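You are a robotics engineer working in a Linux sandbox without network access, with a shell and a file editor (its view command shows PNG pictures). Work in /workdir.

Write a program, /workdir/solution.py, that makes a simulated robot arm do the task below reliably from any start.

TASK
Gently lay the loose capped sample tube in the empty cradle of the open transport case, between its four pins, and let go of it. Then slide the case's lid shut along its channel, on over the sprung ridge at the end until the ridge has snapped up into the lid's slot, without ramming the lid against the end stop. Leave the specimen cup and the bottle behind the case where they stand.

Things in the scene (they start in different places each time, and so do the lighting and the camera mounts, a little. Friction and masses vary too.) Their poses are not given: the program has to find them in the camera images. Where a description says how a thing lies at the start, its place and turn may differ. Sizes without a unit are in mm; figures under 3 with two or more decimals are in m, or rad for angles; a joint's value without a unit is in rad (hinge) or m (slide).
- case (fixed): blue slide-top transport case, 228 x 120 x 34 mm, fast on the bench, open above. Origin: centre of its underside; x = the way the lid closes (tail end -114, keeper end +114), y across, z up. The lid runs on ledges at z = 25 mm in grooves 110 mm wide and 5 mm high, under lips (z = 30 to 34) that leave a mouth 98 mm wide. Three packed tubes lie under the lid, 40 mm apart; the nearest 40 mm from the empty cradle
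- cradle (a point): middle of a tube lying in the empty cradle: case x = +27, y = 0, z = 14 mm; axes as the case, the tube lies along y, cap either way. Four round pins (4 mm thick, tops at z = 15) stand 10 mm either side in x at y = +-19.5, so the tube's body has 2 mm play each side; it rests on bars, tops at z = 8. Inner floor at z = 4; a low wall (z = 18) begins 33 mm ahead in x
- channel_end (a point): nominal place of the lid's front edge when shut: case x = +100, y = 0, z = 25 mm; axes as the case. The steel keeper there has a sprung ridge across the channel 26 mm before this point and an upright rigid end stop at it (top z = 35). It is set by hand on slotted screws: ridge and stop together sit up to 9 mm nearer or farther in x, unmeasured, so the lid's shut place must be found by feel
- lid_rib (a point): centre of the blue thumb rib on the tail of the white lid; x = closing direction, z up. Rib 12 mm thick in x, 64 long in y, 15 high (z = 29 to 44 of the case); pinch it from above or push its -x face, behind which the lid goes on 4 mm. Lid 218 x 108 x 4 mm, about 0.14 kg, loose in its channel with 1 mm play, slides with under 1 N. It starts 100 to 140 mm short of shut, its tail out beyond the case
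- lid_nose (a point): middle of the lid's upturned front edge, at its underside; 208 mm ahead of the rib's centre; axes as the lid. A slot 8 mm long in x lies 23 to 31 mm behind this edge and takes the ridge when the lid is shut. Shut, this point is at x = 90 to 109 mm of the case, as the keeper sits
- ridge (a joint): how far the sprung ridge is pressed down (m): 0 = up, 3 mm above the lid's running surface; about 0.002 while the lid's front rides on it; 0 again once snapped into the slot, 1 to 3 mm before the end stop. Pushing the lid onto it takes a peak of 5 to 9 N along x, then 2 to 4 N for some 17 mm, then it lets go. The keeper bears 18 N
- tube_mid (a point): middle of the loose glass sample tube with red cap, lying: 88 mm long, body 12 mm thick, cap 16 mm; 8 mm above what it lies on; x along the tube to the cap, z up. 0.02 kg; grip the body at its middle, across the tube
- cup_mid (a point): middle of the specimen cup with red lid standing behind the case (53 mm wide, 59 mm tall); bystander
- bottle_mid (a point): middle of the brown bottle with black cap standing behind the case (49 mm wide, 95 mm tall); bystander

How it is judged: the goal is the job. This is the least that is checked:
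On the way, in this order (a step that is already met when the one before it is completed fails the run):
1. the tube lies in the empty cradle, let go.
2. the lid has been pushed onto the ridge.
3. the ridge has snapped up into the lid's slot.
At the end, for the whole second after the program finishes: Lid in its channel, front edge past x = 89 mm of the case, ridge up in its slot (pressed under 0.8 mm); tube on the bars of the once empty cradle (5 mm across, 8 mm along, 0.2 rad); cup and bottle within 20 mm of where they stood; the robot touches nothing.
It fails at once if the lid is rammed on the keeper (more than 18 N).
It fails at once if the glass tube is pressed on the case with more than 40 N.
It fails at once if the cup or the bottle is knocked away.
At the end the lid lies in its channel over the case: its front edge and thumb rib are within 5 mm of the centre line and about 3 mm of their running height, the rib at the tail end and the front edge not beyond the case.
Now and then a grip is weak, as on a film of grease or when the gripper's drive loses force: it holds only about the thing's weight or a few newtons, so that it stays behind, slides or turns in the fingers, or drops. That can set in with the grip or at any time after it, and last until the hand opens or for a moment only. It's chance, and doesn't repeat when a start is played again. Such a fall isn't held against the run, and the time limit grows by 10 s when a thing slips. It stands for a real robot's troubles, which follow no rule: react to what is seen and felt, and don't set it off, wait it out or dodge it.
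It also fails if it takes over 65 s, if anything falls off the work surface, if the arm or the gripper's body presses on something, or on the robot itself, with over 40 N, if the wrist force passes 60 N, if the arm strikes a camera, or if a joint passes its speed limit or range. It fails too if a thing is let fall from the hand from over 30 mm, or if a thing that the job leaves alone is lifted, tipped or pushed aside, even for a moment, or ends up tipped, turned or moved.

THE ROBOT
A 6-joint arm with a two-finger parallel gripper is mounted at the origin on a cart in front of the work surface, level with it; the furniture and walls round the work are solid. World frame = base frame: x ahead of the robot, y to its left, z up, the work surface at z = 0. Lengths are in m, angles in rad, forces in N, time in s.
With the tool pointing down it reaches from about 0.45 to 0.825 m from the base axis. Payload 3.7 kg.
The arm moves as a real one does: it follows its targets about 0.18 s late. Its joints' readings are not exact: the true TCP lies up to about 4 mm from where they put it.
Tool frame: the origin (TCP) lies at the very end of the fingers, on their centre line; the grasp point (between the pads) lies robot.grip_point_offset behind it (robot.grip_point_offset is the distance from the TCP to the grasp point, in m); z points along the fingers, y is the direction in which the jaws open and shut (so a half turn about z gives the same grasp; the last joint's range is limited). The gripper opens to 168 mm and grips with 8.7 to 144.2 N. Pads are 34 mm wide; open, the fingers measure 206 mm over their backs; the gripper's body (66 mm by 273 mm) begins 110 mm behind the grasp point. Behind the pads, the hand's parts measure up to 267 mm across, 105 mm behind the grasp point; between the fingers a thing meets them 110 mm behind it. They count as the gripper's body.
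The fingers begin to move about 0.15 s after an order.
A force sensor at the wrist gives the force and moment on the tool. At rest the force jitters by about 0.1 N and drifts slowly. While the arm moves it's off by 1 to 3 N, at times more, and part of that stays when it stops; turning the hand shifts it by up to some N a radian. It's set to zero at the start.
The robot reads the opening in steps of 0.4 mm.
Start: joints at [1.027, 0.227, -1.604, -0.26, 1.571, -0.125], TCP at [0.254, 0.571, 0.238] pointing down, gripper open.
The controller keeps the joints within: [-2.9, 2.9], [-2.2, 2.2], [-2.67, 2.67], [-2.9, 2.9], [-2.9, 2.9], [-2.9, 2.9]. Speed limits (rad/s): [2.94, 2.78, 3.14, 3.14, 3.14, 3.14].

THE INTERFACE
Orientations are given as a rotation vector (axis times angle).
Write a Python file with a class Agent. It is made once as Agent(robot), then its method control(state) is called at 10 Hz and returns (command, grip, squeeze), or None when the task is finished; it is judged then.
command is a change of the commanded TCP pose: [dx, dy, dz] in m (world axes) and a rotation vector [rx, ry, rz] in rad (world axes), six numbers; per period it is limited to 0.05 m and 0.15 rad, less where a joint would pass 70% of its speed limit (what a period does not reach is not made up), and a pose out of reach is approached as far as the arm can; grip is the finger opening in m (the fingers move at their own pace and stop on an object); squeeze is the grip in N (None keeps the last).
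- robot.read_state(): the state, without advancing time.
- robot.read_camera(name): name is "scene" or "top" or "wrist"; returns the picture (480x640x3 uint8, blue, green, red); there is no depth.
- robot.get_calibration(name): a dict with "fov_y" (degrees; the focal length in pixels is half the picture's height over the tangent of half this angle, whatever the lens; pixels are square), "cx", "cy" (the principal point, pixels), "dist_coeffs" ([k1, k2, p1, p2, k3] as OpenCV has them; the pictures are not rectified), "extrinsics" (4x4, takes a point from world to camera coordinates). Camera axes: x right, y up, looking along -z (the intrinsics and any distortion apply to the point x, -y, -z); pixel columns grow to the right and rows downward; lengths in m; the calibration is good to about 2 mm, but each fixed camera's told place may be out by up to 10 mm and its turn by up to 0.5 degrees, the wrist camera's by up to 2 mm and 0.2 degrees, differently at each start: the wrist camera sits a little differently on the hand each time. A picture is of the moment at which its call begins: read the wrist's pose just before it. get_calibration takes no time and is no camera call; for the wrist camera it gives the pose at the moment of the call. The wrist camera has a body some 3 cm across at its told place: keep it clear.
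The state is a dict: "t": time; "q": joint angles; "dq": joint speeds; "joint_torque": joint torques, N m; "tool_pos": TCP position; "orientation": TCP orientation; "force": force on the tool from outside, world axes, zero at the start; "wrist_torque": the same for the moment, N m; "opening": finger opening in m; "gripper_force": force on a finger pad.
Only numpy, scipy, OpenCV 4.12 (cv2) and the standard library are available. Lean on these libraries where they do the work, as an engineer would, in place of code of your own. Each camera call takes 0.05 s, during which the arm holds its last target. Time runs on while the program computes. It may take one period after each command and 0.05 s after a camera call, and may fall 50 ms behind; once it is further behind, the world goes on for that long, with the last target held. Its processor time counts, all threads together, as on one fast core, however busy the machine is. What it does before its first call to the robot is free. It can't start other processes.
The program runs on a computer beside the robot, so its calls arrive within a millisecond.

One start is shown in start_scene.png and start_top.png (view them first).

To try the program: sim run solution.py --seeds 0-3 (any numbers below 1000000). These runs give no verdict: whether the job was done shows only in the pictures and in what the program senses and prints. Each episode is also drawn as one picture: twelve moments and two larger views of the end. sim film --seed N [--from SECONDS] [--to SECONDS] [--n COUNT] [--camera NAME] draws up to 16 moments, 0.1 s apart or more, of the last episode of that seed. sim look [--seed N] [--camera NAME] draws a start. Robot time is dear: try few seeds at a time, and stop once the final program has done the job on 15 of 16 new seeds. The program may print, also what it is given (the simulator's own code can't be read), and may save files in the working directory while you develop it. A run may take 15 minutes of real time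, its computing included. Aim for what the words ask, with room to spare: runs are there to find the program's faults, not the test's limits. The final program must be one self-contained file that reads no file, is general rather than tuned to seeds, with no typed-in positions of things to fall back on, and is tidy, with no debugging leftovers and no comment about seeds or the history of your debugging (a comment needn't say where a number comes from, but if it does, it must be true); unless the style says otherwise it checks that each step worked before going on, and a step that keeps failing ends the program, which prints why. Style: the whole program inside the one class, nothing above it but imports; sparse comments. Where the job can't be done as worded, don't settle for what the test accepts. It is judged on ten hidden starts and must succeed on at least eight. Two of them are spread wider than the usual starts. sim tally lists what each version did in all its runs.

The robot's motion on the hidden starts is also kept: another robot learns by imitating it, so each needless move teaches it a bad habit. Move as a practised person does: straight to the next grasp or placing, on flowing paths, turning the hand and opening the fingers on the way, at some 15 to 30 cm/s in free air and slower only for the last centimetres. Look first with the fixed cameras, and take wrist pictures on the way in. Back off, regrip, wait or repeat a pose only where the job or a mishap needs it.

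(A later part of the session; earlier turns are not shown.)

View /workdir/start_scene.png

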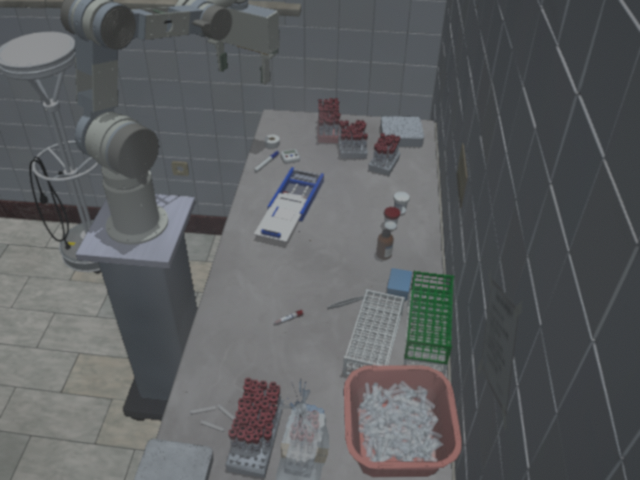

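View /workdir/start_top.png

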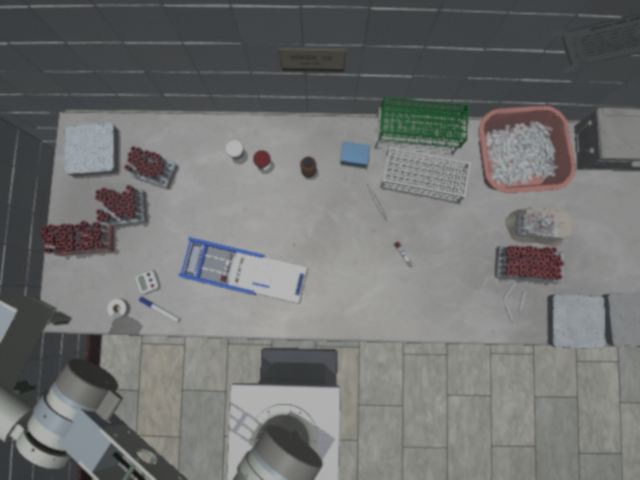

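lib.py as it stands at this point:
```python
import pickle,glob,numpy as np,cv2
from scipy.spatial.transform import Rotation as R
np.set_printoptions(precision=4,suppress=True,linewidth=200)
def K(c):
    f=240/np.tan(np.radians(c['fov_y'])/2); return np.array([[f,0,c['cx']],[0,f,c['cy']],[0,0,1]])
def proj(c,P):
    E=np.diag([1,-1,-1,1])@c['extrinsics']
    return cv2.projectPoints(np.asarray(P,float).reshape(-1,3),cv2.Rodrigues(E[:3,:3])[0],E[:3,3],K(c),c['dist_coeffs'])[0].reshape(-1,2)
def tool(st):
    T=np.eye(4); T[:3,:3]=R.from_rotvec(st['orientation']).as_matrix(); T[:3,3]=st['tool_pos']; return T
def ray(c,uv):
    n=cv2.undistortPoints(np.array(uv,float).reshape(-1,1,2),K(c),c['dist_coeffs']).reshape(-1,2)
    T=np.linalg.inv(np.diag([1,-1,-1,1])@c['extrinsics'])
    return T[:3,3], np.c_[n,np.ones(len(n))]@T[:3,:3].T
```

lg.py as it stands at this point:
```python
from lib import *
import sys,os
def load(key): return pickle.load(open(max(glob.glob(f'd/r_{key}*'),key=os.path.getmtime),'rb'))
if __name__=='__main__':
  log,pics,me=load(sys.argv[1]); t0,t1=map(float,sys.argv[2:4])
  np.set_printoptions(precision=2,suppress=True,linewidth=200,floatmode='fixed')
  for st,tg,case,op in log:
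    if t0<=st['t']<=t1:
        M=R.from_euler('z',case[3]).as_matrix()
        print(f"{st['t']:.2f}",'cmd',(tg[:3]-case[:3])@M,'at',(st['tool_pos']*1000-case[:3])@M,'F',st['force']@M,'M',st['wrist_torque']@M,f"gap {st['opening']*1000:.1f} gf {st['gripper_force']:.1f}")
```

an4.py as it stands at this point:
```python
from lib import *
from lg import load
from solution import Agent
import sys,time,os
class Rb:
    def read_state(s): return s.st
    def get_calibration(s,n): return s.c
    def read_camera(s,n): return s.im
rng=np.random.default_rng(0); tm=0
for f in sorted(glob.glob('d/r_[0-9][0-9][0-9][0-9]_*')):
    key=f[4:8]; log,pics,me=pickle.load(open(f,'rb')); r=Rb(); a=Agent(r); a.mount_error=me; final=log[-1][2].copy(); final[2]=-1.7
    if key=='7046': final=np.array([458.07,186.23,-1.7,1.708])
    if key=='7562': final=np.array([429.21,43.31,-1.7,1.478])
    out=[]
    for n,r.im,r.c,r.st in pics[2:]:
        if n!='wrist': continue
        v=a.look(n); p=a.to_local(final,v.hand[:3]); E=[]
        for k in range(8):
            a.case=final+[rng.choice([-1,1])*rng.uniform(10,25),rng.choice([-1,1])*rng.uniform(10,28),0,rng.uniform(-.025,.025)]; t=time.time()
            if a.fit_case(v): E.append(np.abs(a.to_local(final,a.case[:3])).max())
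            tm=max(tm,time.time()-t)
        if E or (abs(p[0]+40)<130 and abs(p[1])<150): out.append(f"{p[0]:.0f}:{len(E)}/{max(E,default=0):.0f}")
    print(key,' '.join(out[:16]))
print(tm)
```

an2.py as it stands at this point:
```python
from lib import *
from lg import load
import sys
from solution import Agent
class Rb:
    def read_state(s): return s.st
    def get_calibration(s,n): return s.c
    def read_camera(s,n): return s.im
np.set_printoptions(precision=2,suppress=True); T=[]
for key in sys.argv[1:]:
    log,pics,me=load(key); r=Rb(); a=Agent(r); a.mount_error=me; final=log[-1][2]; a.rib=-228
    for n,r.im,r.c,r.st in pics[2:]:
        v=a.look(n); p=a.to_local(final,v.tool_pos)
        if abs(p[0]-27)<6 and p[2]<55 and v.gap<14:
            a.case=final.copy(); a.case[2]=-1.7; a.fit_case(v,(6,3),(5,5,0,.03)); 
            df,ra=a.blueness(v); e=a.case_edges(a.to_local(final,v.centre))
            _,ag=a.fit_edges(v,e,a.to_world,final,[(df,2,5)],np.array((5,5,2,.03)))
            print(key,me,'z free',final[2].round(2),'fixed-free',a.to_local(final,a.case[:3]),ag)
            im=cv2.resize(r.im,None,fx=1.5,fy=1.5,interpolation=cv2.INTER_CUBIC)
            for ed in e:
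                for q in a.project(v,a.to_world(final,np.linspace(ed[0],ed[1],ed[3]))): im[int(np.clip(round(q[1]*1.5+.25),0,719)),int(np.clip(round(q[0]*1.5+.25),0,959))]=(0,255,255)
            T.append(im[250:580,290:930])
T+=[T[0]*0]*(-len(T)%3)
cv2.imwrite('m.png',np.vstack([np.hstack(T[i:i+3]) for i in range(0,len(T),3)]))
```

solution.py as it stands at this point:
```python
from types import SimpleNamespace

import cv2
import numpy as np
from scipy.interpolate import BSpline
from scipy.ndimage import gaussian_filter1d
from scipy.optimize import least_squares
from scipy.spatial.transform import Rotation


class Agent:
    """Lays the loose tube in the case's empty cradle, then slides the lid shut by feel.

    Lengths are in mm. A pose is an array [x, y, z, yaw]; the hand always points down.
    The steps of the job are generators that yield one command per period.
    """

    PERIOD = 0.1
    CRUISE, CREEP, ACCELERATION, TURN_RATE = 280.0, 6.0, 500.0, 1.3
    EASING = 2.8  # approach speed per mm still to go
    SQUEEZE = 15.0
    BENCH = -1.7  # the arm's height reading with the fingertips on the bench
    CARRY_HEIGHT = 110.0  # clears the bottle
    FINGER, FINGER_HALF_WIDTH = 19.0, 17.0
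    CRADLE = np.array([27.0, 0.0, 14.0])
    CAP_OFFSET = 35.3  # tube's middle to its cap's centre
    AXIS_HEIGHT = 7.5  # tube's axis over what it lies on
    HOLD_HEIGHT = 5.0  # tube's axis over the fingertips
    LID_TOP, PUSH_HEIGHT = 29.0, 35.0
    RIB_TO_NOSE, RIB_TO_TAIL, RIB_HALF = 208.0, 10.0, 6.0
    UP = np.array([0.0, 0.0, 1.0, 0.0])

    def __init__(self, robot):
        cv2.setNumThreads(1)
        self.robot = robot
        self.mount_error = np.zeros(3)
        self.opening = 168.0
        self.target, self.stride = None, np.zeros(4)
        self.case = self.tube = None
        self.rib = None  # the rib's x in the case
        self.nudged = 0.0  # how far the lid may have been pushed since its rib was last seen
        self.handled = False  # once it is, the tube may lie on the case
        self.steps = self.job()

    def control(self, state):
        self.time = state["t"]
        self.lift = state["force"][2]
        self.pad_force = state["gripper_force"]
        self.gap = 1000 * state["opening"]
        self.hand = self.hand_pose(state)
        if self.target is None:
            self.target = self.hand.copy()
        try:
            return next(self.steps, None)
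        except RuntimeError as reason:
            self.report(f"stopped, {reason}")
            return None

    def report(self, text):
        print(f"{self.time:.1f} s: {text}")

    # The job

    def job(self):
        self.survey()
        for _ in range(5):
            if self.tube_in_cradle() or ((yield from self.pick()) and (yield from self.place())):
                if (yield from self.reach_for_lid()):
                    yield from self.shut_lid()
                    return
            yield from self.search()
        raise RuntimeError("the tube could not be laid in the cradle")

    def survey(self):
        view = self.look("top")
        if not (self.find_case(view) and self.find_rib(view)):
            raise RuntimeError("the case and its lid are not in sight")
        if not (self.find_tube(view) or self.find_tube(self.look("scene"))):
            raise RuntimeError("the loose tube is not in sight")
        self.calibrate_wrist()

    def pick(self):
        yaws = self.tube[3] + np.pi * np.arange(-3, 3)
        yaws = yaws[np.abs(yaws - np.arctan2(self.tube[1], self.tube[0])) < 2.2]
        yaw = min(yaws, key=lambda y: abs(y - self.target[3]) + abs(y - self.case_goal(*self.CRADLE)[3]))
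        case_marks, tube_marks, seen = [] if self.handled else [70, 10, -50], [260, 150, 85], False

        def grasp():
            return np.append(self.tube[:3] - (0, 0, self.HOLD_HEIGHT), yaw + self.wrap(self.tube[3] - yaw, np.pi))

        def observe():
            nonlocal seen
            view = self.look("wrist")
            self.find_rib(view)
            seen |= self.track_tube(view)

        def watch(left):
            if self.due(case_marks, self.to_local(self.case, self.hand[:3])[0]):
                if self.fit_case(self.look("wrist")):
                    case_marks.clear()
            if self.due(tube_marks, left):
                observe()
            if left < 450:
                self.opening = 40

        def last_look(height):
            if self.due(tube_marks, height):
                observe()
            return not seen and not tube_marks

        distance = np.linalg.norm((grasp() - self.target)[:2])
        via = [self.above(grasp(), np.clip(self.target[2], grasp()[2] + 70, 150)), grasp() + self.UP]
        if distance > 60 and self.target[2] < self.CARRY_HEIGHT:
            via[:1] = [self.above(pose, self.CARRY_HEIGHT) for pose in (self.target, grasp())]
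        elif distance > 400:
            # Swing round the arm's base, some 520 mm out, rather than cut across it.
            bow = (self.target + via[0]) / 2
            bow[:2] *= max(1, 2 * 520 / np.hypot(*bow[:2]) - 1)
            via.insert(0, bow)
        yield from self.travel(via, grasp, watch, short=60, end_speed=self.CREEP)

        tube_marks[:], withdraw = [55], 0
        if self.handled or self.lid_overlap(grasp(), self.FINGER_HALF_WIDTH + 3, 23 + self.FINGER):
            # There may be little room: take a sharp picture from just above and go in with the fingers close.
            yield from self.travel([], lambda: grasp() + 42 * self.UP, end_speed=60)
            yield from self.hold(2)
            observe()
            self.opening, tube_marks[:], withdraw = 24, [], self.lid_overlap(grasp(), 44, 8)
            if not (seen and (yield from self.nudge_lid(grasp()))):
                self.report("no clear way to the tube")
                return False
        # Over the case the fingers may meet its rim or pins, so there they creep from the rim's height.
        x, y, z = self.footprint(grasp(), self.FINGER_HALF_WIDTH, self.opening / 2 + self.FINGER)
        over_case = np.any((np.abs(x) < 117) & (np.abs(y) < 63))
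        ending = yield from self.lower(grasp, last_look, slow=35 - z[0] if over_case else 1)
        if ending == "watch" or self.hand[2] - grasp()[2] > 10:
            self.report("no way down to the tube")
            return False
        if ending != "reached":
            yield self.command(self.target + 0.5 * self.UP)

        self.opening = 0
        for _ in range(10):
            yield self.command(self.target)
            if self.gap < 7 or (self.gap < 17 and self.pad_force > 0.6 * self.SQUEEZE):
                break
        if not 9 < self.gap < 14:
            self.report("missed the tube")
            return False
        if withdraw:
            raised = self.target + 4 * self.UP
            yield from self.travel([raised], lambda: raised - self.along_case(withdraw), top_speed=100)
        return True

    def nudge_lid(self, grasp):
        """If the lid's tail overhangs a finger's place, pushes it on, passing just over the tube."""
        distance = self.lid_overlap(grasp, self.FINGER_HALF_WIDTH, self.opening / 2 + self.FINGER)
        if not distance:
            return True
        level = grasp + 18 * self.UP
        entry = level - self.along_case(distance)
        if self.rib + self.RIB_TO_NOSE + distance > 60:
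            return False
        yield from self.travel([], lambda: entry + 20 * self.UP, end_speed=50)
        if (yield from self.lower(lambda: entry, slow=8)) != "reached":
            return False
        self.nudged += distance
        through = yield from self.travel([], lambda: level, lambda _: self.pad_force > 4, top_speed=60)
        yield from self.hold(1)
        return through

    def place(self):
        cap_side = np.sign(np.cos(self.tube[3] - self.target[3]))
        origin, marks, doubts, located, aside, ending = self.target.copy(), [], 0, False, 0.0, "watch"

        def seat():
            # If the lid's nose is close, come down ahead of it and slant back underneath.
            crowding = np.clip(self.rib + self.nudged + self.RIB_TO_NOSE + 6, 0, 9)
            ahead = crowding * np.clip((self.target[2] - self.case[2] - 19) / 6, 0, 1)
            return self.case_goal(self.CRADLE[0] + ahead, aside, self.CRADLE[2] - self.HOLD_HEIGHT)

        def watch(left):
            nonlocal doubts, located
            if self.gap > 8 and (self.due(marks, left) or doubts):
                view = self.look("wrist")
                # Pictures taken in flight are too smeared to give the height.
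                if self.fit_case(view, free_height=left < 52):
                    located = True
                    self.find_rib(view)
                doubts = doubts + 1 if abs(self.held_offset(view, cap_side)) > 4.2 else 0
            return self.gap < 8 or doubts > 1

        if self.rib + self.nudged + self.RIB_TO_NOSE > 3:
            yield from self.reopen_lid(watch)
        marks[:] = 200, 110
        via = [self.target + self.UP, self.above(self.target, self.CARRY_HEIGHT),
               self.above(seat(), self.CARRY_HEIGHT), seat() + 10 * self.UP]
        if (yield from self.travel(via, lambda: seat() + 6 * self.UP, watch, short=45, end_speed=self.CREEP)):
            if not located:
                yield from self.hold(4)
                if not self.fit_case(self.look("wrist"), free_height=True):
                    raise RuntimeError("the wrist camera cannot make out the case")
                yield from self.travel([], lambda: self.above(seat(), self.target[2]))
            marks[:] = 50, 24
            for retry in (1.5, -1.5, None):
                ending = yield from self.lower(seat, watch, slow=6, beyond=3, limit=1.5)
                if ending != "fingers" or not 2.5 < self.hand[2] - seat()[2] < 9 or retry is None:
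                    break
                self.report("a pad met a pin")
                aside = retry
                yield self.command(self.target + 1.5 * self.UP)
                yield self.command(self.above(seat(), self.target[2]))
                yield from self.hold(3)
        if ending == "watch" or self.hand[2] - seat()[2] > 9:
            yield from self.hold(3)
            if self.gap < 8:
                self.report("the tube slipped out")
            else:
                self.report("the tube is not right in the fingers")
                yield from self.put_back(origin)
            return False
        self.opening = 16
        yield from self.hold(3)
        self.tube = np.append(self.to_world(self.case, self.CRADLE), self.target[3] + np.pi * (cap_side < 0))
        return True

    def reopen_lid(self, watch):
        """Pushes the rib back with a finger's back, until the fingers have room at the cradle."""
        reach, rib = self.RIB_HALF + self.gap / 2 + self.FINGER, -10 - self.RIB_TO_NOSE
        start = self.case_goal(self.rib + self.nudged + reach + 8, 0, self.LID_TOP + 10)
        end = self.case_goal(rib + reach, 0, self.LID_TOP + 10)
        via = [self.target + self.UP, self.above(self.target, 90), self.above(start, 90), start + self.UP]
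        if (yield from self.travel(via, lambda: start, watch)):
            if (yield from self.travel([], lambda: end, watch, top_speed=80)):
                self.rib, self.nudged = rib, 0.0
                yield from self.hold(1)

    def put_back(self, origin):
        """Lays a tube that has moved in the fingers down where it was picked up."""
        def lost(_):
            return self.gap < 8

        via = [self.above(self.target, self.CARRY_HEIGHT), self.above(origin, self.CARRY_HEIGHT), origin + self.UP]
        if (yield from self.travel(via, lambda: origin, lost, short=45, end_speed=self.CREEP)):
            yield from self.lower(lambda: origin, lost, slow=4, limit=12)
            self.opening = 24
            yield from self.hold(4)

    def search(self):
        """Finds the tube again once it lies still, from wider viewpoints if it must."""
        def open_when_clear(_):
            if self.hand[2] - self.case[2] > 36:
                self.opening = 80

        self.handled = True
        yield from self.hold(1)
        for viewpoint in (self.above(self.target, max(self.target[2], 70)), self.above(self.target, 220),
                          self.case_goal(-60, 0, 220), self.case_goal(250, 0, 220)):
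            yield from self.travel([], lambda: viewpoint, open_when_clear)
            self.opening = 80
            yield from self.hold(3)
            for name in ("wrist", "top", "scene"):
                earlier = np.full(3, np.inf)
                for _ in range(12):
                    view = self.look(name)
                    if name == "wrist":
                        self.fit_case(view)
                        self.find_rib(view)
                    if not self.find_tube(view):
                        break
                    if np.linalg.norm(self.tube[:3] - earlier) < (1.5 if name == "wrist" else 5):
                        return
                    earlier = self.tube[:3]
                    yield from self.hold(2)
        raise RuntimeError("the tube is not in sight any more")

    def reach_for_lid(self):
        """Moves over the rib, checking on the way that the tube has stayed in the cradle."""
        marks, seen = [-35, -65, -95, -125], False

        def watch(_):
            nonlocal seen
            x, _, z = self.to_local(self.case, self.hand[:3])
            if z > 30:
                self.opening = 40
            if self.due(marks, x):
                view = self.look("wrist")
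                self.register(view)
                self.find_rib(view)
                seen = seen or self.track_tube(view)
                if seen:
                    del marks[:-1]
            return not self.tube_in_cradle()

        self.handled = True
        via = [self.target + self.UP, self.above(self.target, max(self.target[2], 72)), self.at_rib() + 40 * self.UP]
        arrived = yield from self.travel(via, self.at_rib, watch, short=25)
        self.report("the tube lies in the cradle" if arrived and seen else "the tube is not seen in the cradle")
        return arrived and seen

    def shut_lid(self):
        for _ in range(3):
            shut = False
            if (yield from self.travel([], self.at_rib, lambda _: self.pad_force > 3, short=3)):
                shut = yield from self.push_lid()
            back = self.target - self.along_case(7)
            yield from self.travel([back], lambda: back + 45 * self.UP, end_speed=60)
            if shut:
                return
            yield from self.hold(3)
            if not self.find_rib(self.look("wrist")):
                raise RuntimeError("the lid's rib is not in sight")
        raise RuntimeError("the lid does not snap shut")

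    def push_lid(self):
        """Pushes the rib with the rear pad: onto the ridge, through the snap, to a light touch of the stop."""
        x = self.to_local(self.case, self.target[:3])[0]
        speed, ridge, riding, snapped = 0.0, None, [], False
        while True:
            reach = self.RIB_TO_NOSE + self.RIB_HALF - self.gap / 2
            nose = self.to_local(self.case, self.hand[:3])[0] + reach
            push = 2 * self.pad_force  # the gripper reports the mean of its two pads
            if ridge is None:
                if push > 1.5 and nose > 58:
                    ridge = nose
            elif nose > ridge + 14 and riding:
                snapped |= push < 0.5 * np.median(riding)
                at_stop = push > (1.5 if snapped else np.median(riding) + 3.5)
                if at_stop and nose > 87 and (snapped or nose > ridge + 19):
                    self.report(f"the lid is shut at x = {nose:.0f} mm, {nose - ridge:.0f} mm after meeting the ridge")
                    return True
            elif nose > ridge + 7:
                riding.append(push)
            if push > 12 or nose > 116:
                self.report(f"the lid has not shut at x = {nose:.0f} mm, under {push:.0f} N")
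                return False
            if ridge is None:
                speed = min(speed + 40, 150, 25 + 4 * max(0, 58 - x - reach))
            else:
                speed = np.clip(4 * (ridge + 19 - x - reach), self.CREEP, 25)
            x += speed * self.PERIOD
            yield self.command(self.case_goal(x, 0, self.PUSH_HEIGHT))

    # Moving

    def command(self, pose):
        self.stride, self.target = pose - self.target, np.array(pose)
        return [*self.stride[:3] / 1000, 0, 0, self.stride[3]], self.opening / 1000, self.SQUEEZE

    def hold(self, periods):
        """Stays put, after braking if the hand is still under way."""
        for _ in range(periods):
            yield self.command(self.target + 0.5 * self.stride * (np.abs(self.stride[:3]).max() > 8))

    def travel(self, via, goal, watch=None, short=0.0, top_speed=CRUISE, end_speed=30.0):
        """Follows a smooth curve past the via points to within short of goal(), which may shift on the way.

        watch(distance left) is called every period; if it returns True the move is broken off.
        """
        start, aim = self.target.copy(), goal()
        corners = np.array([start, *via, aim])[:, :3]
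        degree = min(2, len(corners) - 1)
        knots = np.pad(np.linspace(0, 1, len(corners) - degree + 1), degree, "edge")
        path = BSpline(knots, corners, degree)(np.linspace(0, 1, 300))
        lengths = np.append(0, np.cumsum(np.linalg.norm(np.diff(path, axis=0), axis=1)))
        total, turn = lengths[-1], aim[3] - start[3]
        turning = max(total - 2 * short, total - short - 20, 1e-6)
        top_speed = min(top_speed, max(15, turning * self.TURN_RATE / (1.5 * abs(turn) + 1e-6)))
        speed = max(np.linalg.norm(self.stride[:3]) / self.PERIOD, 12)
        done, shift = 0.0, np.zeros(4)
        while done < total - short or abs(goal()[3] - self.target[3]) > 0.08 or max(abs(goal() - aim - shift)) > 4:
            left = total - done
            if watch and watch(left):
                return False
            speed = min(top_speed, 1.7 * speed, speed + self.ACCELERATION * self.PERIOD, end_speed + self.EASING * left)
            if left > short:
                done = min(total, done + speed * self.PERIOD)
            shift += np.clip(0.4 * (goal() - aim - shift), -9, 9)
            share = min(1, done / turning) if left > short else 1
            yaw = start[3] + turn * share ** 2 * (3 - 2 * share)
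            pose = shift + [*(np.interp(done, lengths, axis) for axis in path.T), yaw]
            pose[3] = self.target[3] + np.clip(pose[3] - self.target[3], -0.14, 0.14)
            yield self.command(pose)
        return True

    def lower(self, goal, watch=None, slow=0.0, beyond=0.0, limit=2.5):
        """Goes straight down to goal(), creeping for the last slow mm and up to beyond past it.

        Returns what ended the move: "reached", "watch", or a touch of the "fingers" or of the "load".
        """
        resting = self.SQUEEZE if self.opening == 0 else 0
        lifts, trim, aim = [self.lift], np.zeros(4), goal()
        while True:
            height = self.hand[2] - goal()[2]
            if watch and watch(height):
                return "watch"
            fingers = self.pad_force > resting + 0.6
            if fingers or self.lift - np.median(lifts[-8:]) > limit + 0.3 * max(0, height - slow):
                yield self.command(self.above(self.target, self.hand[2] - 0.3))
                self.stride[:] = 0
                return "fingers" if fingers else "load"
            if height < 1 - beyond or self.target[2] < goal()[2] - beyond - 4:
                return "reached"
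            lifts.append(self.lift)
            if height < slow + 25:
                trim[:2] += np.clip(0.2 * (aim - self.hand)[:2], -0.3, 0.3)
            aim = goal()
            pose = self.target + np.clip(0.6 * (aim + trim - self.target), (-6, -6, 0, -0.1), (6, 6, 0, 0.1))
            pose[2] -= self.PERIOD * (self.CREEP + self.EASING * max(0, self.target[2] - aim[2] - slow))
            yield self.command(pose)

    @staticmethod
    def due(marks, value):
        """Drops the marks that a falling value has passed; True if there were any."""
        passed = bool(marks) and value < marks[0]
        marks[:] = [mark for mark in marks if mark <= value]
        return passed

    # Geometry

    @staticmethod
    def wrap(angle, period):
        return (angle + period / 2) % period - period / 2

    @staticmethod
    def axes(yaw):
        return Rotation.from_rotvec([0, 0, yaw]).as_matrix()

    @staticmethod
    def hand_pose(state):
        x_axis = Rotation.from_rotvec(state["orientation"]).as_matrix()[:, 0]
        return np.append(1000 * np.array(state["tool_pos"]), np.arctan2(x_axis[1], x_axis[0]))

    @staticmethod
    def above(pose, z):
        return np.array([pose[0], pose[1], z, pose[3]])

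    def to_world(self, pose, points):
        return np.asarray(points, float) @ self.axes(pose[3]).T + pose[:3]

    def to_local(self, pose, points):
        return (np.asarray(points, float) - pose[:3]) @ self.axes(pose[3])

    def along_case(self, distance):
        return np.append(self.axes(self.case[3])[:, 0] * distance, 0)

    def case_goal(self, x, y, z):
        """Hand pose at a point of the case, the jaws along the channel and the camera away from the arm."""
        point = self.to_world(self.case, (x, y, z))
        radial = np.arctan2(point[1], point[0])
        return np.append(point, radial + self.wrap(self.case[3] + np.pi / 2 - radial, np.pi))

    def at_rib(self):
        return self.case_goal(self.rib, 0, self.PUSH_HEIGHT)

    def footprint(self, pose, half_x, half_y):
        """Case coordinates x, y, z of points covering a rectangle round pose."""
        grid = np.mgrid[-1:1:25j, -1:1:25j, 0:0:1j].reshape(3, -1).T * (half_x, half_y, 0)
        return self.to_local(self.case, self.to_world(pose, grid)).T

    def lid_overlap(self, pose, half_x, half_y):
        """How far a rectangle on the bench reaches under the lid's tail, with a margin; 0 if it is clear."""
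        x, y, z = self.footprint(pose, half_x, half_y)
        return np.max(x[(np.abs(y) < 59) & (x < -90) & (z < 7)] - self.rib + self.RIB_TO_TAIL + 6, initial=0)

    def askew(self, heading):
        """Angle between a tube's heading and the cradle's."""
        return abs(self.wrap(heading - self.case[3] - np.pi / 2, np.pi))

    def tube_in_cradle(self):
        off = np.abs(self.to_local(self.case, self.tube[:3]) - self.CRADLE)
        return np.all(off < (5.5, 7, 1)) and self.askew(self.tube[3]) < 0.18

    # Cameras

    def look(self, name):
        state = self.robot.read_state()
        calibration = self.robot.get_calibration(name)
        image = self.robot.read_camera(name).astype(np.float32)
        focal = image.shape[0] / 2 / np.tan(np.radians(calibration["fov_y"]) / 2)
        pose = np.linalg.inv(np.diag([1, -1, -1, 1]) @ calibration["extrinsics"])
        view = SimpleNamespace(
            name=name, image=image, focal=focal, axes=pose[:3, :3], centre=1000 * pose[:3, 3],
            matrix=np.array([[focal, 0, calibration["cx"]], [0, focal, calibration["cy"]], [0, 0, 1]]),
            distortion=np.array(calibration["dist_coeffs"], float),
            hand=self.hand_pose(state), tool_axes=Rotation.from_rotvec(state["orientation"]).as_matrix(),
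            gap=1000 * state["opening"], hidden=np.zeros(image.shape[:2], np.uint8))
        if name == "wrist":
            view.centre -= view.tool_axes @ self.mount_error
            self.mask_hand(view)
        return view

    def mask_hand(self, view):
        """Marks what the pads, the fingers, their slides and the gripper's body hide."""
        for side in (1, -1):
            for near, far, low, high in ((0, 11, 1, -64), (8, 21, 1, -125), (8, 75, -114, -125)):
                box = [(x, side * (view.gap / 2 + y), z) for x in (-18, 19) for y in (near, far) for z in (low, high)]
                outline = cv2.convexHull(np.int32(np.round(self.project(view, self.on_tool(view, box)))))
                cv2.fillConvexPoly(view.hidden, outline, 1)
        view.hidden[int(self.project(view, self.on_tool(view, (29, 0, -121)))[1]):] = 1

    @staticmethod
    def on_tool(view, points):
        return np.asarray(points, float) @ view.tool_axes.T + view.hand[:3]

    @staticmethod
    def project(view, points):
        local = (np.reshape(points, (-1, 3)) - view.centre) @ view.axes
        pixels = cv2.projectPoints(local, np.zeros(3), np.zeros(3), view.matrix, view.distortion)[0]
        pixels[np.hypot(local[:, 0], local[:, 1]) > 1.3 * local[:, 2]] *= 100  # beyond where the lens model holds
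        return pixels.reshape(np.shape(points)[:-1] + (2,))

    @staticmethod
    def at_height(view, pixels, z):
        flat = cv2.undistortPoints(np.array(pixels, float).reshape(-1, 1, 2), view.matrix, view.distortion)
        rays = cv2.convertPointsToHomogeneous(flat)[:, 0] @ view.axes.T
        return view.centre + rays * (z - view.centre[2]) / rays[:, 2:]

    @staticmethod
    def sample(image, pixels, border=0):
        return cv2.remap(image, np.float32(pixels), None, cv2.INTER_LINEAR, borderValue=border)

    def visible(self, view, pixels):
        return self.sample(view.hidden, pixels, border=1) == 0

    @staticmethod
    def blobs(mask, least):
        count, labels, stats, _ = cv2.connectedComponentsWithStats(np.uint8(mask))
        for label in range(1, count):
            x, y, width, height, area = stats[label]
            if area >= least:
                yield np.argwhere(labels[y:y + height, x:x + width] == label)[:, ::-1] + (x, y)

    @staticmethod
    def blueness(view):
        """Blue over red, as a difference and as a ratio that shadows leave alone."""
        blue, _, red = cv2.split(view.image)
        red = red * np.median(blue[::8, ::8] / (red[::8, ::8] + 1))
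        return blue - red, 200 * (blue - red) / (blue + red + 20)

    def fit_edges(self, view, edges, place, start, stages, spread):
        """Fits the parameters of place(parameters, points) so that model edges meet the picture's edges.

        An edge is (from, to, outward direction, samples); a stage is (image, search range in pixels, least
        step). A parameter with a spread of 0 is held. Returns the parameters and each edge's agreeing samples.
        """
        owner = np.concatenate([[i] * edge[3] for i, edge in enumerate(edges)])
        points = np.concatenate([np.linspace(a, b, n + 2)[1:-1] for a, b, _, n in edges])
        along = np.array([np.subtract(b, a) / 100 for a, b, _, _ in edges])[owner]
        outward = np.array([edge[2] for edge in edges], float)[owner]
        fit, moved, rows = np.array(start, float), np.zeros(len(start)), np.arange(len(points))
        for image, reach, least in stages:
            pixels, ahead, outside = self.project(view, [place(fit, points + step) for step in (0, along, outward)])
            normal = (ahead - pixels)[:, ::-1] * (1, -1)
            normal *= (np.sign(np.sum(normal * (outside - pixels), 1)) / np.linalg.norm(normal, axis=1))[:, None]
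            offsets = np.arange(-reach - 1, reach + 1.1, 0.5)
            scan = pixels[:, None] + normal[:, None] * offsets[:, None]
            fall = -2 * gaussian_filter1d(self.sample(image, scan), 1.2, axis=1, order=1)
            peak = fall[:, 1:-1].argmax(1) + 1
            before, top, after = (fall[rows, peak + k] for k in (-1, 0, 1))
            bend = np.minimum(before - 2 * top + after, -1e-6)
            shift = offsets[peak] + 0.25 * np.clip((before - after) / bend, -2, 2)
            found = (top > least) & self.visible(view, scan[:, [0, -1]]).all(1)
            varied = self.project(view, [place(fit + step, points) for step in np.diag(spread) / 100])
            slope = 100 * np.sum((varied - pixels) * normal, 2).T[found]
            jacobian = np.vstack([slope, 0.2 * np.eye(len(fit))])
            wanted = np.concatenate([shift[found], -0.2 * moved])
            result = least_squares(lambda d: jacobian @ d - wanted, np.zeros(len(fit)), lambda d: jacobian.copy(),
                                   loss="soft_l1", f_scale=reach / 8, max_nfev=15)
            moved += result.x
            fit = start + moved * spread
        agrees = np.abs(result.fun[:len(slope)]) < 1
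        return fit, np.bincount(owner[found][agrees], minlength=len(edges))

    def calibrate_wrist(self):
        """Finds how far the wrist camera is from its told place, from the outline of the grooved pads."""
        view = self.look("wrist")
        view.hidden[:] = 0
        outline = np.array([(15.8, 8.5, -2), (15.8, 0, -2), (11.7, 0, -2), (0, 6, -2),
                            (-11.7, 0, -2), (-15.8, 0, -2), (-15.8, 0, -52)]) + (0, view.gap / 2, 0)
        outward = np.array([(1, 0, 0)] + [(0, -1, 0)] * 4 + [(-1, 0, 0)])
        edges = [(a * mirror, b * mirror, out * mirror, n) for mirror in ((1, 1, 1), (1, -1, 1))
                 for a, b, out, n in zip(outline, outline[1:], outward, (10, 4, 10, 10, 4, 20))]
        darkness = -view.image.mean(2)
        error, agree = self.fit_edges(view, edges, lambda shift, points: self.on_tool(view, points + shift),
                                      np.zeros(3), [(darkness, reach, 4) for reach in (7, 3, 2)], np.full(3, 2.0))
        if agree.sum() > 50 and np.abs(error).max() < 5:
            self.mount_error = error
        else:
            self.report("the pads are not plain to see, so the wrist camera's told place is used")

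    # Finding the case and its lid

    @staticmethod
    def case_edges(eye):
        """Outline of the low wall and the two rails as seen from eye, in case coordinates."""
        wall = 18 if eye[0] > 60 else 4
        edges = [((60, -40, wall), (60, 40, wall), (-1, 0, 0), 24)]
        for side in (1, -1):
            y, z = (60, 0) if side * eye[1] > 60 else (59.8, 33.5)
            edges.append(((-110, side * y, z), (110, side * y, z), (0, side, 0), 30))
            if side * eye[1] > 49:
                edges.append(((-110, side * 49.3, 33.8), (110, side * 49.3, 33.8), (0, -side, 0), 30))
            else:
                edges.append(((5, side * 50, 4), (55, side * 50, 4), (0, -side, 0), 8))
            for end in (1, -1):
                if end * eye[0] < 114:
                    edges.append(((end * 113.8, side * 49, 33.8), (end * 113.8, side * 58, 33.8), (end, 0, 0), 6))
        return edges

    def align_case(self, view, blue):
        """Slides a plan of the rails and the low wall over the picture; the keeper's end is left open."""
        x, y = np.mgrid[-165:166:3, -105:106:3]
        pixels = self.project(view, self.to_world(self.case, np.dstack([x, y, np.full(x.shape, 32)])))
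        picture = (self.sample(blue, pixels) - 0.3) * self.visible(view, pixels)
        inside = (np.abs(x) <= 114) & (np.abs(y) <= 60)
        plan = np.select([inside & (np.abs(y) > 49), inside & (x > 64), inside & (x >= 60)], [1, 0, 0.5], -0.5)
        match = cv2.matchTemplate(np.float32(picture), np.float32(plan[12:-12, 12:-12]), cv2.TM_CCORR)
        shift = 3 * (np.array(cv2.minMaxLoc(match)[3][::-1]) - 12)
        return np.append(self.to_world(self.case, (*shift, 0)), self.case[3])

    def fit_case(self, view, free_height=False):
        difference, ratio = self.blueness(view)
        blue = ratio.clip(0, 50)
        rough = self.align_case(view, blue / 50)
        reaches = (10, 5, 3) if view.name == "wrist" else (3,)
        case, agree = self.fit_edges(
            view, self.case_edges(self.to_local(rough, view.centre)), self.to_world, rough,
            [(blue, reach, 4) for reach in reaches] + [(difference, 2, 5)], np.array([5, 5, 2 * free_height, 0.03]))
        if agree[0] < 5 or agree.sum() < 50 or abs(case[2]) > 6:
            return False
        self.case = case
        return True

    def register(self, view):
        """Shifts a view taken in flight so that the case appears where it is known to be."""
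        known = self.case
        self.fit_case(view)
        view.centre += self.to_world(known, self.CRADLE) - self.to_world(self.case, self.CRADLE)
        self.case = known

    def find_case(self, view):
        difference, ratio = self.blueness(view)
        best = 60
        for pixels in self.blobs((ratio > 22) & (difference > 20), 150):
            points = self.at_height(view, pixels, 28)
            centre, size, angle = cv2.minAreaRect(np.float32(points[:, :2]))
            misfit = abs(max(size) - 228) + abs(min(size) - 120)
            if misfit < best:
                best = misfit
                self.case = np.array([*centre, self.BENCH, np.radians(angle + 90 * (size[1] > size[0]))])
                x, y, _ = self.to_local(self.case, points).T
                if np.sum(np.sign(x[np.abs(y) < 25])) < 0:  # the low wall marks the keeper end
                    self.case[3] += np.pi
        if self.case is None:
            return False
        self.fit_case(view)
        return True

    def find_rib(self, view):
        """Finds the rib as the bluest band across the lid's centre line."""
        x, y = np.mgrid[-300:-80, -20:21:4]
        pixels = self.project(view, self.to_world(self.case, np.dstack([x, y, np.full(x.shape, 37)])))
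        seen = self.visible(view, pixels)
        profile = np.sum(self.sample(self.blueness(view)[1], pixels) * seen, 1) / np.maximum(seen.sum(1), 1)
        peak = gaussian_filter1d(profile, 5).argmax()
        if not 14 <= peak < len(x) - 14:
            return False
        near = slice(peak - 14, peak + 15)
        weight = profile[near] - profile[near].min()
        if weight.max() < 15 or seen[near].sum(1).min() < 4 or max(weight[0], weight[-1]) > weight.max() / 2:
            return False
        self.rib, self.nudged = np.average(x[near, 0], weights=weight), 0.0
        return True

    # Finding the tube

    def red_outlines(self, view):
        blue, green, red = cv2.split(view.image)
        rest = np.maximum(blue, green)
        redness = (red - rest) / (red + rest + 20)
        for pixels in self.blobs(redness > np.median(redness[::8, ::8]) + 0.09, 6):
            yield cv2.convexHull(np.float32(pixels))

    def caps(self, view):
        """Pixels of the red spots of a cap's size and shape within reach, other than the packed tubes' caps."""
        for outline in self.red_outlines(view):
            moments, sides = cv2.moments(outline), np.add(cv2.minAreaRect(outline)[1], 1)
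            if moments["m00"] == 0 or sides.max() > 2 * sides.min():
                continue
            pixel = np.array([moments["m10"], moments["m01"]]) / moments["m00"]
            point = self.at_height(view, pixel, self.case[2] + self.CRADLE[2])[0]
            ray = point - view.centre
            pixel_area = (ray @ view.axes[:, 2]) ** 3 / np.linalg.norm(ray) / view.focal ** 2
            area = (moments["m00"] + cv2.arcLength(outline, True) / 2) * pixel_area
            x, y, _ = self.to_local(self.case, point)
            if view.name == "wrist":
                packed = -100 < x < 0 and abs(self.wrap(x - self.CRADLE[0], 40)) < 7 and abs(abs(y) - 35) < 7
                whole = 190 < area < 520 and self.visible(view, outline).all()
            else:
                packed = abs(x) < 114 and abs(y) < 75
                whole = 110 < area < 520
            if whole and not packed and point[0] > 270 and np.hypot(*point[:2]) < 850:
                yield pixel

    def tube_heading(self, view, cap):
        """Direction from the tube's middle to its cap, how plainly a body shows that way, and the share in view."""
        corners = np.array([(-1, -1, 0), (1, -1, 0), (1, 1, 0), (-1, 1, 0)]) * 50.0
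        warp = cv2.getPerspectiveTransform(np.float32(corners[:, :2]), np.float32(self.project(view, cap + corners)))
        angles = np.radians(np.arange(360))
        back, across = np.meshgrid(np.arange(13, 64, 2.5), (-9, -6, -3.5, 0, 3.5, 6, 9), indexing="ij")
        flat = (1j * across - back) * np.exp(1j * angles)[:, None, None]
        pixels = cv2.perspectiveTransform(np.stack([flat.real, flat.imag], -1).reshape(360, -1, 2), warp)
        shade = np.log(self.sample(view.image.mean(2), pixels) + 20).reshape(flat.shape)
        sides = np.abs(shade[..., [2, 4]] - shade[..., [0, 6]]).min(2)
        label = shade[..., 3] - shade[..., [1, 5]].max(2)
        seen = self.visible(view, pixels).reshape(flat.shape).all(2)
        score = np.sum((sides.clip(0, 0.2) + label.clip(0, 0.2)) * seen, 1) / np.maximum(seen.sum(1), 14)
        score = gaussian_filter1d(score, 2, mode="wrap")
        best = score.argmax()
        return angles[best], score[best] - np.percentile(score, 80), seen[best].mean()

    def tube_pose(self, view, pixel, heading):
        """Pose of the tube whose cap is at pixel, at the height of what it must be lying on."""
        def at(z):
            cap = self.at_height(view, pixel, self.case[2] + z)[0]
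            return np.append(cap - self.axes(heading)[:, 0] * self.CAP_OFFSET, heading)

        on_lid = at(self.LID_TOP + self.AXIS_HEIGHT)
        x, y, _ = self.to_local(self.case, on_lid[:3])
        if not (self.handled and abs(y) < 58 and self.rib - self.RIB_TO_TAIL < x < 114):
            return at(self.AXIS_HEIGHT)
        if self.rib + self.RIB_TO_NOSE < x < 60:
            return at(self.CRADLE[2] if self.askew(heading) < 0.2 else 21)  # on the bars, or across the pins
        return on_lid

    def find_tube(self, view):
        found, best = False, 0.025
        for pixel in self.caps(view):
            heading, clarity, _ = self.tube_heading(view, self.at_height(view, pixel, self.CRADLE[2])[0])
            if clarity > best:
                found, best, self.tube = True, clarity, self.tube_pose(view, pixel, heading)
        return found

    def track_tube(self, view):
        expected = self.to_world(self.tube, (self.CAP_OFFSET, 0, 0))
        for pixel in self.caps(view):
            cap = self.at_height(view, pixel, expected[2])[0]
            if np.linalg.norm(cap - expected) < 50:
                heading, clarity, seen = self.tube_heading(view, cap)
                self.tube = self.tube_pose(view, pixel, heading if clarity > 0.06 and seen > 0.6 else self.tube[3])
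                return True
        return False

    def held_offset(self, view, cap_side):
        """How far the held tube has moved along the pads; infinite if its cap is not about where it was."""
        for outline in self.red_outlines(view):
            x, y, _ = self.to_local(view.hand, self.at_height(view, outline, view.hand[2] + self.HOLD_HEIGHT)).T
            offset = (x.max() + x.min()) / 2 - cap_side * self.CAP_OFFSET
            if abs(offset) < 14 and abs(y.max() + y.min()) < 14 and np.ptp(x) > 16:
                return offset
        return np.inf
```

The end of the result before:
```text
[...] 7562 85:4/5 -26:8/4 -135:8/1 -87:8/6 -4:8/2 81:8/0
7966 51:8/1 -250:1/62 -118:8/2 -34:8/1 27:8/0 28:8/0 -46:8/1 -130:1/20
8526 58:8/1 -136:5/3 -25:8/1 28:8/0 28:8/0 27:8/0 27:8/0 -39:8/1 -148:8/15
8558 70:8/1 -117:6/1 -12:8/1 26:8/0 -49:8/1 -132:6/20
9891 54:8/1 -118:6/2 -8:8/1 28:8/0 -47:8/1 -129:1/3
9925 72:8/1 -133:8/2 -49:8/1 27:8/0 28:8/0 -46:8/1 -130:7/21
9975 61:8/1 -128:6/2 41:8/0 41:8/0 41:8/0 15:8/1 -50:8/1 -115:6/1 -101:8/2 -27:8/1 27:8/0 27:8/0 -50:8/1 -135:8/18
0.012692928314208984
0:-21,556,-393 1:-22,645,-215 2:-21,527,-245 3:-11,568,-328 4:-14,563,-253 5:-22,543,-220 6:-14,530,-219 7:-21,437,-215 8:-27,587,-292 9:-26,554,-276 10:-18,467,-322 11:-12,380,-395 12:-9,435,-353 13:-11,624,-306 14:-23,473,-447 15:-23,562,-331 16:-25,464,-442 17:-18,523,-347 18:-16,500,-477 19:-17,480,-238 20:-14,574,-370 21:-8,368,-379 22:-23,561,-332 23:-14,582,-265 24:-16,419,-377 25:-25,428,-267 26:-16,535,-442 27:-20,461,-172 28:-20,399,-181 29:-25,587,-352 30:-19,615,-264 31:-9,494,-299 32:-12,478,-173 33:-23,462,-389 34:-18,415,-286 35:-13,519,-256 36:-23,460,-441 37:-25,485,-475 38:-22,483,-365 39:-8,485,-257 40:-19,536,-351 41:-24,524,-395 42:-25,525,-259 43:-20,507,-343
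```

```bash
cd /workdir; cat > an6.py <<'E'
from lib import *
from lg import load
from solution import Agent
class Rb:
    def read_state(s): return s.st
    def get_calibration(s,n): return s.c
    def read_camera(s,n): return s.im
T=[]
for key,x0 in [('6054',77),('2096',-130),('9891',-129),('7367',-151)]:
    log,pics,me=load(key); r=Rb(); a=Agent(r); a.mount_error=me; final=log[-1][2].copy(); final[2]=-1.7
    n,r.im,r.c,r.st=min(pics[2:],key=lambda p:abs(a.to_local(final,p[3]['tool_pos']*1000)[0]-x0)); v=a.look(n); a.case=final.copy()
    rough=a.align_case(v,a.blueness(v)[1].clip(0,50)/50); ok=a.fit_case(v); print(a.to_local(final,rough[:3]),ok,a.to_local(final,a.case[:3]))
    im=cv2.resize(r.im,None,fx=1.5,fy=1.5,interpolation=cv2.INTER_CUBIC)
    for P,c in((final,(0,255,0)),(a.case,(0,0,255))):
      for ed in a.case_edges(a.to_local(P,v.centre)):
        for q in a.project(v,a.to_world(P,np.linspace(ed[0],ed[1],ed[3]))): cv2.circle(im,tuple(np.int32(q*1.5).tolist()),1,c,-1)
    T.append(im[:600])
cv2.imwrite('m.png',np.vstack([np.hstack(T[:2]),np.hstack(T[2:])]))
E
python3 an6.py
```

View /workdir/m.png

```text
[6. 0. 0.] True [-0.3652  0.2912  0.    ]
[-12.   0.   0.] True [-17.1695   1.1765   0.    ]
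[-9.  0.  0.] False [0. 0. 0.]
[-9. -9.  0.] False [0. 0. 0.]
```

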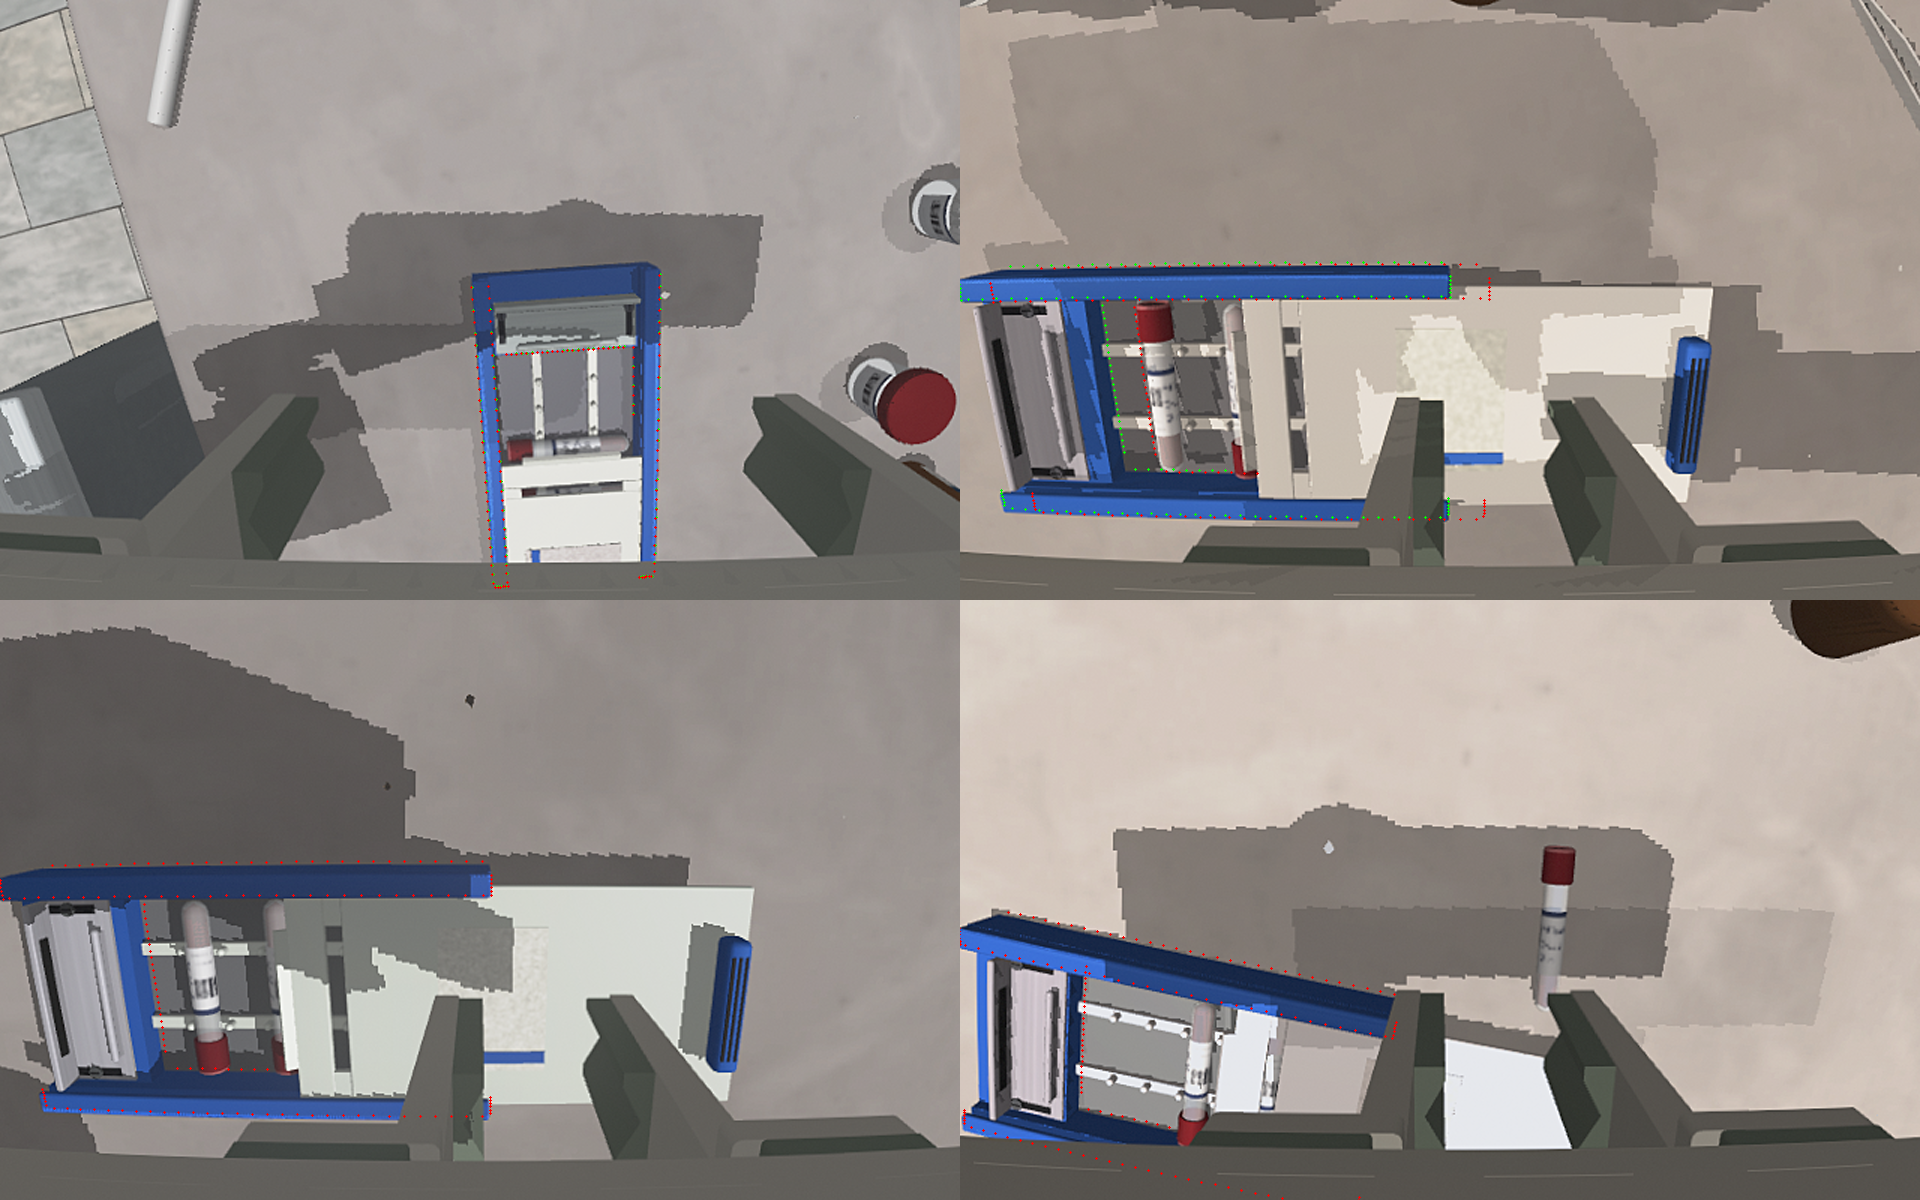

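```bash
cd /workdir; python3 - <<'E'
s=open('solution.py').read()
def rep(a,b,n=1):
    global s
    assert s.count(a)==n,(a,s.count(a)); s=s.replace(a,b)
rep("plan = np.select([inside & (np.abs(y) > 49), inside & (x > 64), inside & (x >= 60)], [1, 0, 0.5], -0.5)",
    "plan = np.select([inside & (np.abs(y) > 49), inside & ((x > 36) | (np.abs(y) > 36))], [1, 0], -0.5)")
rep('''"""Slides a plan of the rails and the low wall over the picture; the keeper's end is left open."""''','''"""Slides a plan of the rails over the picture; where walls may or may not show counts for nothing."""''')
rep("(self.sample(blue, pixels) - 0.3)","(self.sample(blue, pixels) / 35 - 0.4)")
a=s.index("        blue = ratio.clip(0, 50)"); b=s.index("        self.case = case\n        return True")
s=s[:a]+'''        blue = (ratio - 15).clip(0, 35)
        rough = self.align_case(view, blue)
        edges = self.case_edges(self.to_local(rough, view.centre))
        stages = [(blue, reach, 3) for reach in ((10, 5, 3) if view.name == "wrist" else (3,))] + [(difference, 2, 5)]
        case, agree = self.fit_edges(view, edges, self.to_world, rough, stages, np.array([5, 5, 2 * free_height, 0.03]))
        crosswise = [edge[2][0] != 0 for edge in edges]
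        if agree[crosswise].sum() < 8 or agree.sum() < 55 or abs(case[2]) > 6:
            return False
'''+s[b:]
open('solution.py','w').write(s)
E
python3 an4.py; python3 - <<'E'
exec(open('/workdir/an5.py').read().split("for key")[0])
E
sed -i 's/a.fit_case(v,(6,3),(5,5,0,.03)); /a.fit_case(v,True); /; s/a.to_local(final,v.tool_pos)/a.to_local(final,v.hand[:3])/; s/abs(p\[0\]-27)<6/abs(p[0]-27)<9/' an2.py; python3 an2.py 6437 7059 8558 6904 9891 2096 6054 7966 7367
```

```text
0892 54:8/1 -61:8/1 -60:8/2 -78:8/2 -136:8/3 -162:8/3 -168:2/4 -93:8/2 -2:8/1 27:8/0 28:8/0 -46:8/1 -130:8/2
2096 55:8/0 -137:8/1 1:8/1 27:8/0 -46:8/1 -130:8/1
6054 77:4/37 -122:8/1 -90:8/1 -122:8/1 -51:8/1 27:8/0 27:8/0 -47:8/1 -132:8/2
6437 56:8/1 -81:8/1 -194:8/2 -120:8/3 -8:8/2 29:8/0 -47:8/1 -131:8/1
6437 56:8/1 -82:8/1 -197:8/2 -125:8/3 -39:8/3 30:8/0 30:8/0 -46:8/1 -130:8/1
6904 -89:8/2 -192:8/4 -132:8/2 6:8/1 28:8/0 -47:8/1 -129:8/2
7046 59:8/1 -144:8/5 -24:8/3 40:8/0 40:8/0 40:8/0 46:8/0 45:8/0 45:8/0 45:8/0 46:8/0 46:8/0 46:8/0 46:8/0 46:8/0 45:8/0
7059 78:8/2 -254:3/5 -94:8/9 7:8/2 33:8/0 -46:8/1 -129:8/4
7060 63:8/0 -95:8/2 -95:8/2 -95:8/2 -156:8/2 -116:8/2 -8:8/1 28:8/0 28:8/0 -46:8/1 -130:8/2
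7367 56:8/1 -129:8/2 -58:8/1 -58:8/1 -58:8/1 -108:8/1 -151:7/2 -103:8/1 -5:8/1 28:8/0 28:8/0 -46:8/1 -130:8/2
7562 88:0/0 -50:8/4 -174:8/1 -122:8/9 -4:8/3 34:8/0 -46:8/1 -131:8/4
7562 85:0/0 -26:8/4 -135:8/1 -87:8/6 -4:8/3 81:8/0
7966 51:3/36 -118:8/2 -34:8/1 27:8/0 28:8/0 -46:8/1 -130:8/3
8526 58:8/1 -244:8/5 -136:8/3 -25:8/1 28:8/0 28:8/0 27:8/0 27:8/0 -39:8/1 -148:4/3
8558 70:8/1 -117:8/1 -12:8/1 26:8/0 -49:8/1 -132:8/2
9891 54:8/1 -118:8/2 -8:8/1 28:8/0 -47:8/1 -129:8/3
9925 72:8/1 -133:8/2 -49:8/1 27:8/0 28:8/0 -46:8/1 -130:8/2
9975 61:8/1 -128:8/2 41:8/0 41:8/0 41:8/0 15:8/1 -50:8/1 -115:8/1 -101:8/2 -27:8/1 27:8/0 27:8/0 -50:8/1 -135:8/2
0.011707067489624023
0:-21,556,-393 1:-22,645,-215 2:-21,527,-245 3:-11,568,-328 4:-14,563,-253 5:-22,543,-220 6:-15,530,-219 7:-21,437,-215 8:-27,587,-292 9:-26,554,-276 10:-18,467,-322 11:-12,380,-395 12:-9,435,-353 13:-11,624,-306 14:-23,473,-447 15:-23,562,-331 16:-25,464,-442 17:-18,523,-347 18:-16,500,-477 19:-17,480,-238 20:-14,574,-370 21:-8,368,-379 22:-23,561,-332 23:-14,582,-265 24:-16,419,-377 25:-23,428,-267 26:-16,535,-442 27:-20,461,-172 28:-20,399,-181 29:-25,587,-352 30:-19,615,-264 31:-9,494,-299 32:-12,478,-173 33:-23,462,-389 34:-18,415,-286 35:-13,519,-256 36:-23,460,-441 37:-25,485,-475 38:-22,483,-365 39:-8,485,-257 40:-19,536,-351 41:-24,524,-395 42:-25,525,-259 43:-20,507,-343
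6437 [-1.38  0.3   0.7 ] z free -1.4 fixed-free [ 0.    0.04 -0.23] [12  0  0  0  2 30 29  6  6]
6437 [-1.38  0.3   0.7 ] z free -1.4 fixed-free [-0.  0.  0.] [10  0  0  0  1 30 29  6  6]
7059 [ 0.17 -1.98 -0.83] z free -3.02 fixed-free [-0.01  0.    0.02] [10  0  0  0  4 28 27  6  6]
8558 [ 0.96  0.07 -1.26] z free -1.84 fixed-free [ 0.  0. -0.] [22  0  0  0  0 30 22  6  6]
6904 [0.84 0.82 0.41] z free -1.6 fixed-free [ 0. -0.  0.] [19  0  0  0  0 30 27  6  6]
9891 [ 0.03 -0.   -0.3 ] z free -1.35 fixed-free [-0.   -0.    0.01] [18  0  0  0  0 30 28  6  6]
2096 [-0.45  0.21 -1.26] z free -1.28 fixed-free [ 0.   -0.01  0.04] [21  0  0  1  1 30 28  6  6]
6054 [ 0.31  1.15 -0.43] z free -1.17 fixed-free [ 0.   -0.   -0.01] [22  0  1  0  0 30 30  6  6]
7966 [ 0.13 -0.11 -0.36] z free -1.55 fixed-free [0. 0. 0.] [18  0  0  0  0 30 28  6  6]
7367 [1.53 0.41 1.23] z free -1.35 fixed-free [-0.06  0.16 -0.11] [15  0  1  0  0 30 29  6  6]
7367 [1.53 0.41 1.23] z free -1.35 fixed-free [ 0.01  0.01 -0.03] [13  0  1  0  0 30 28  6  6]
```

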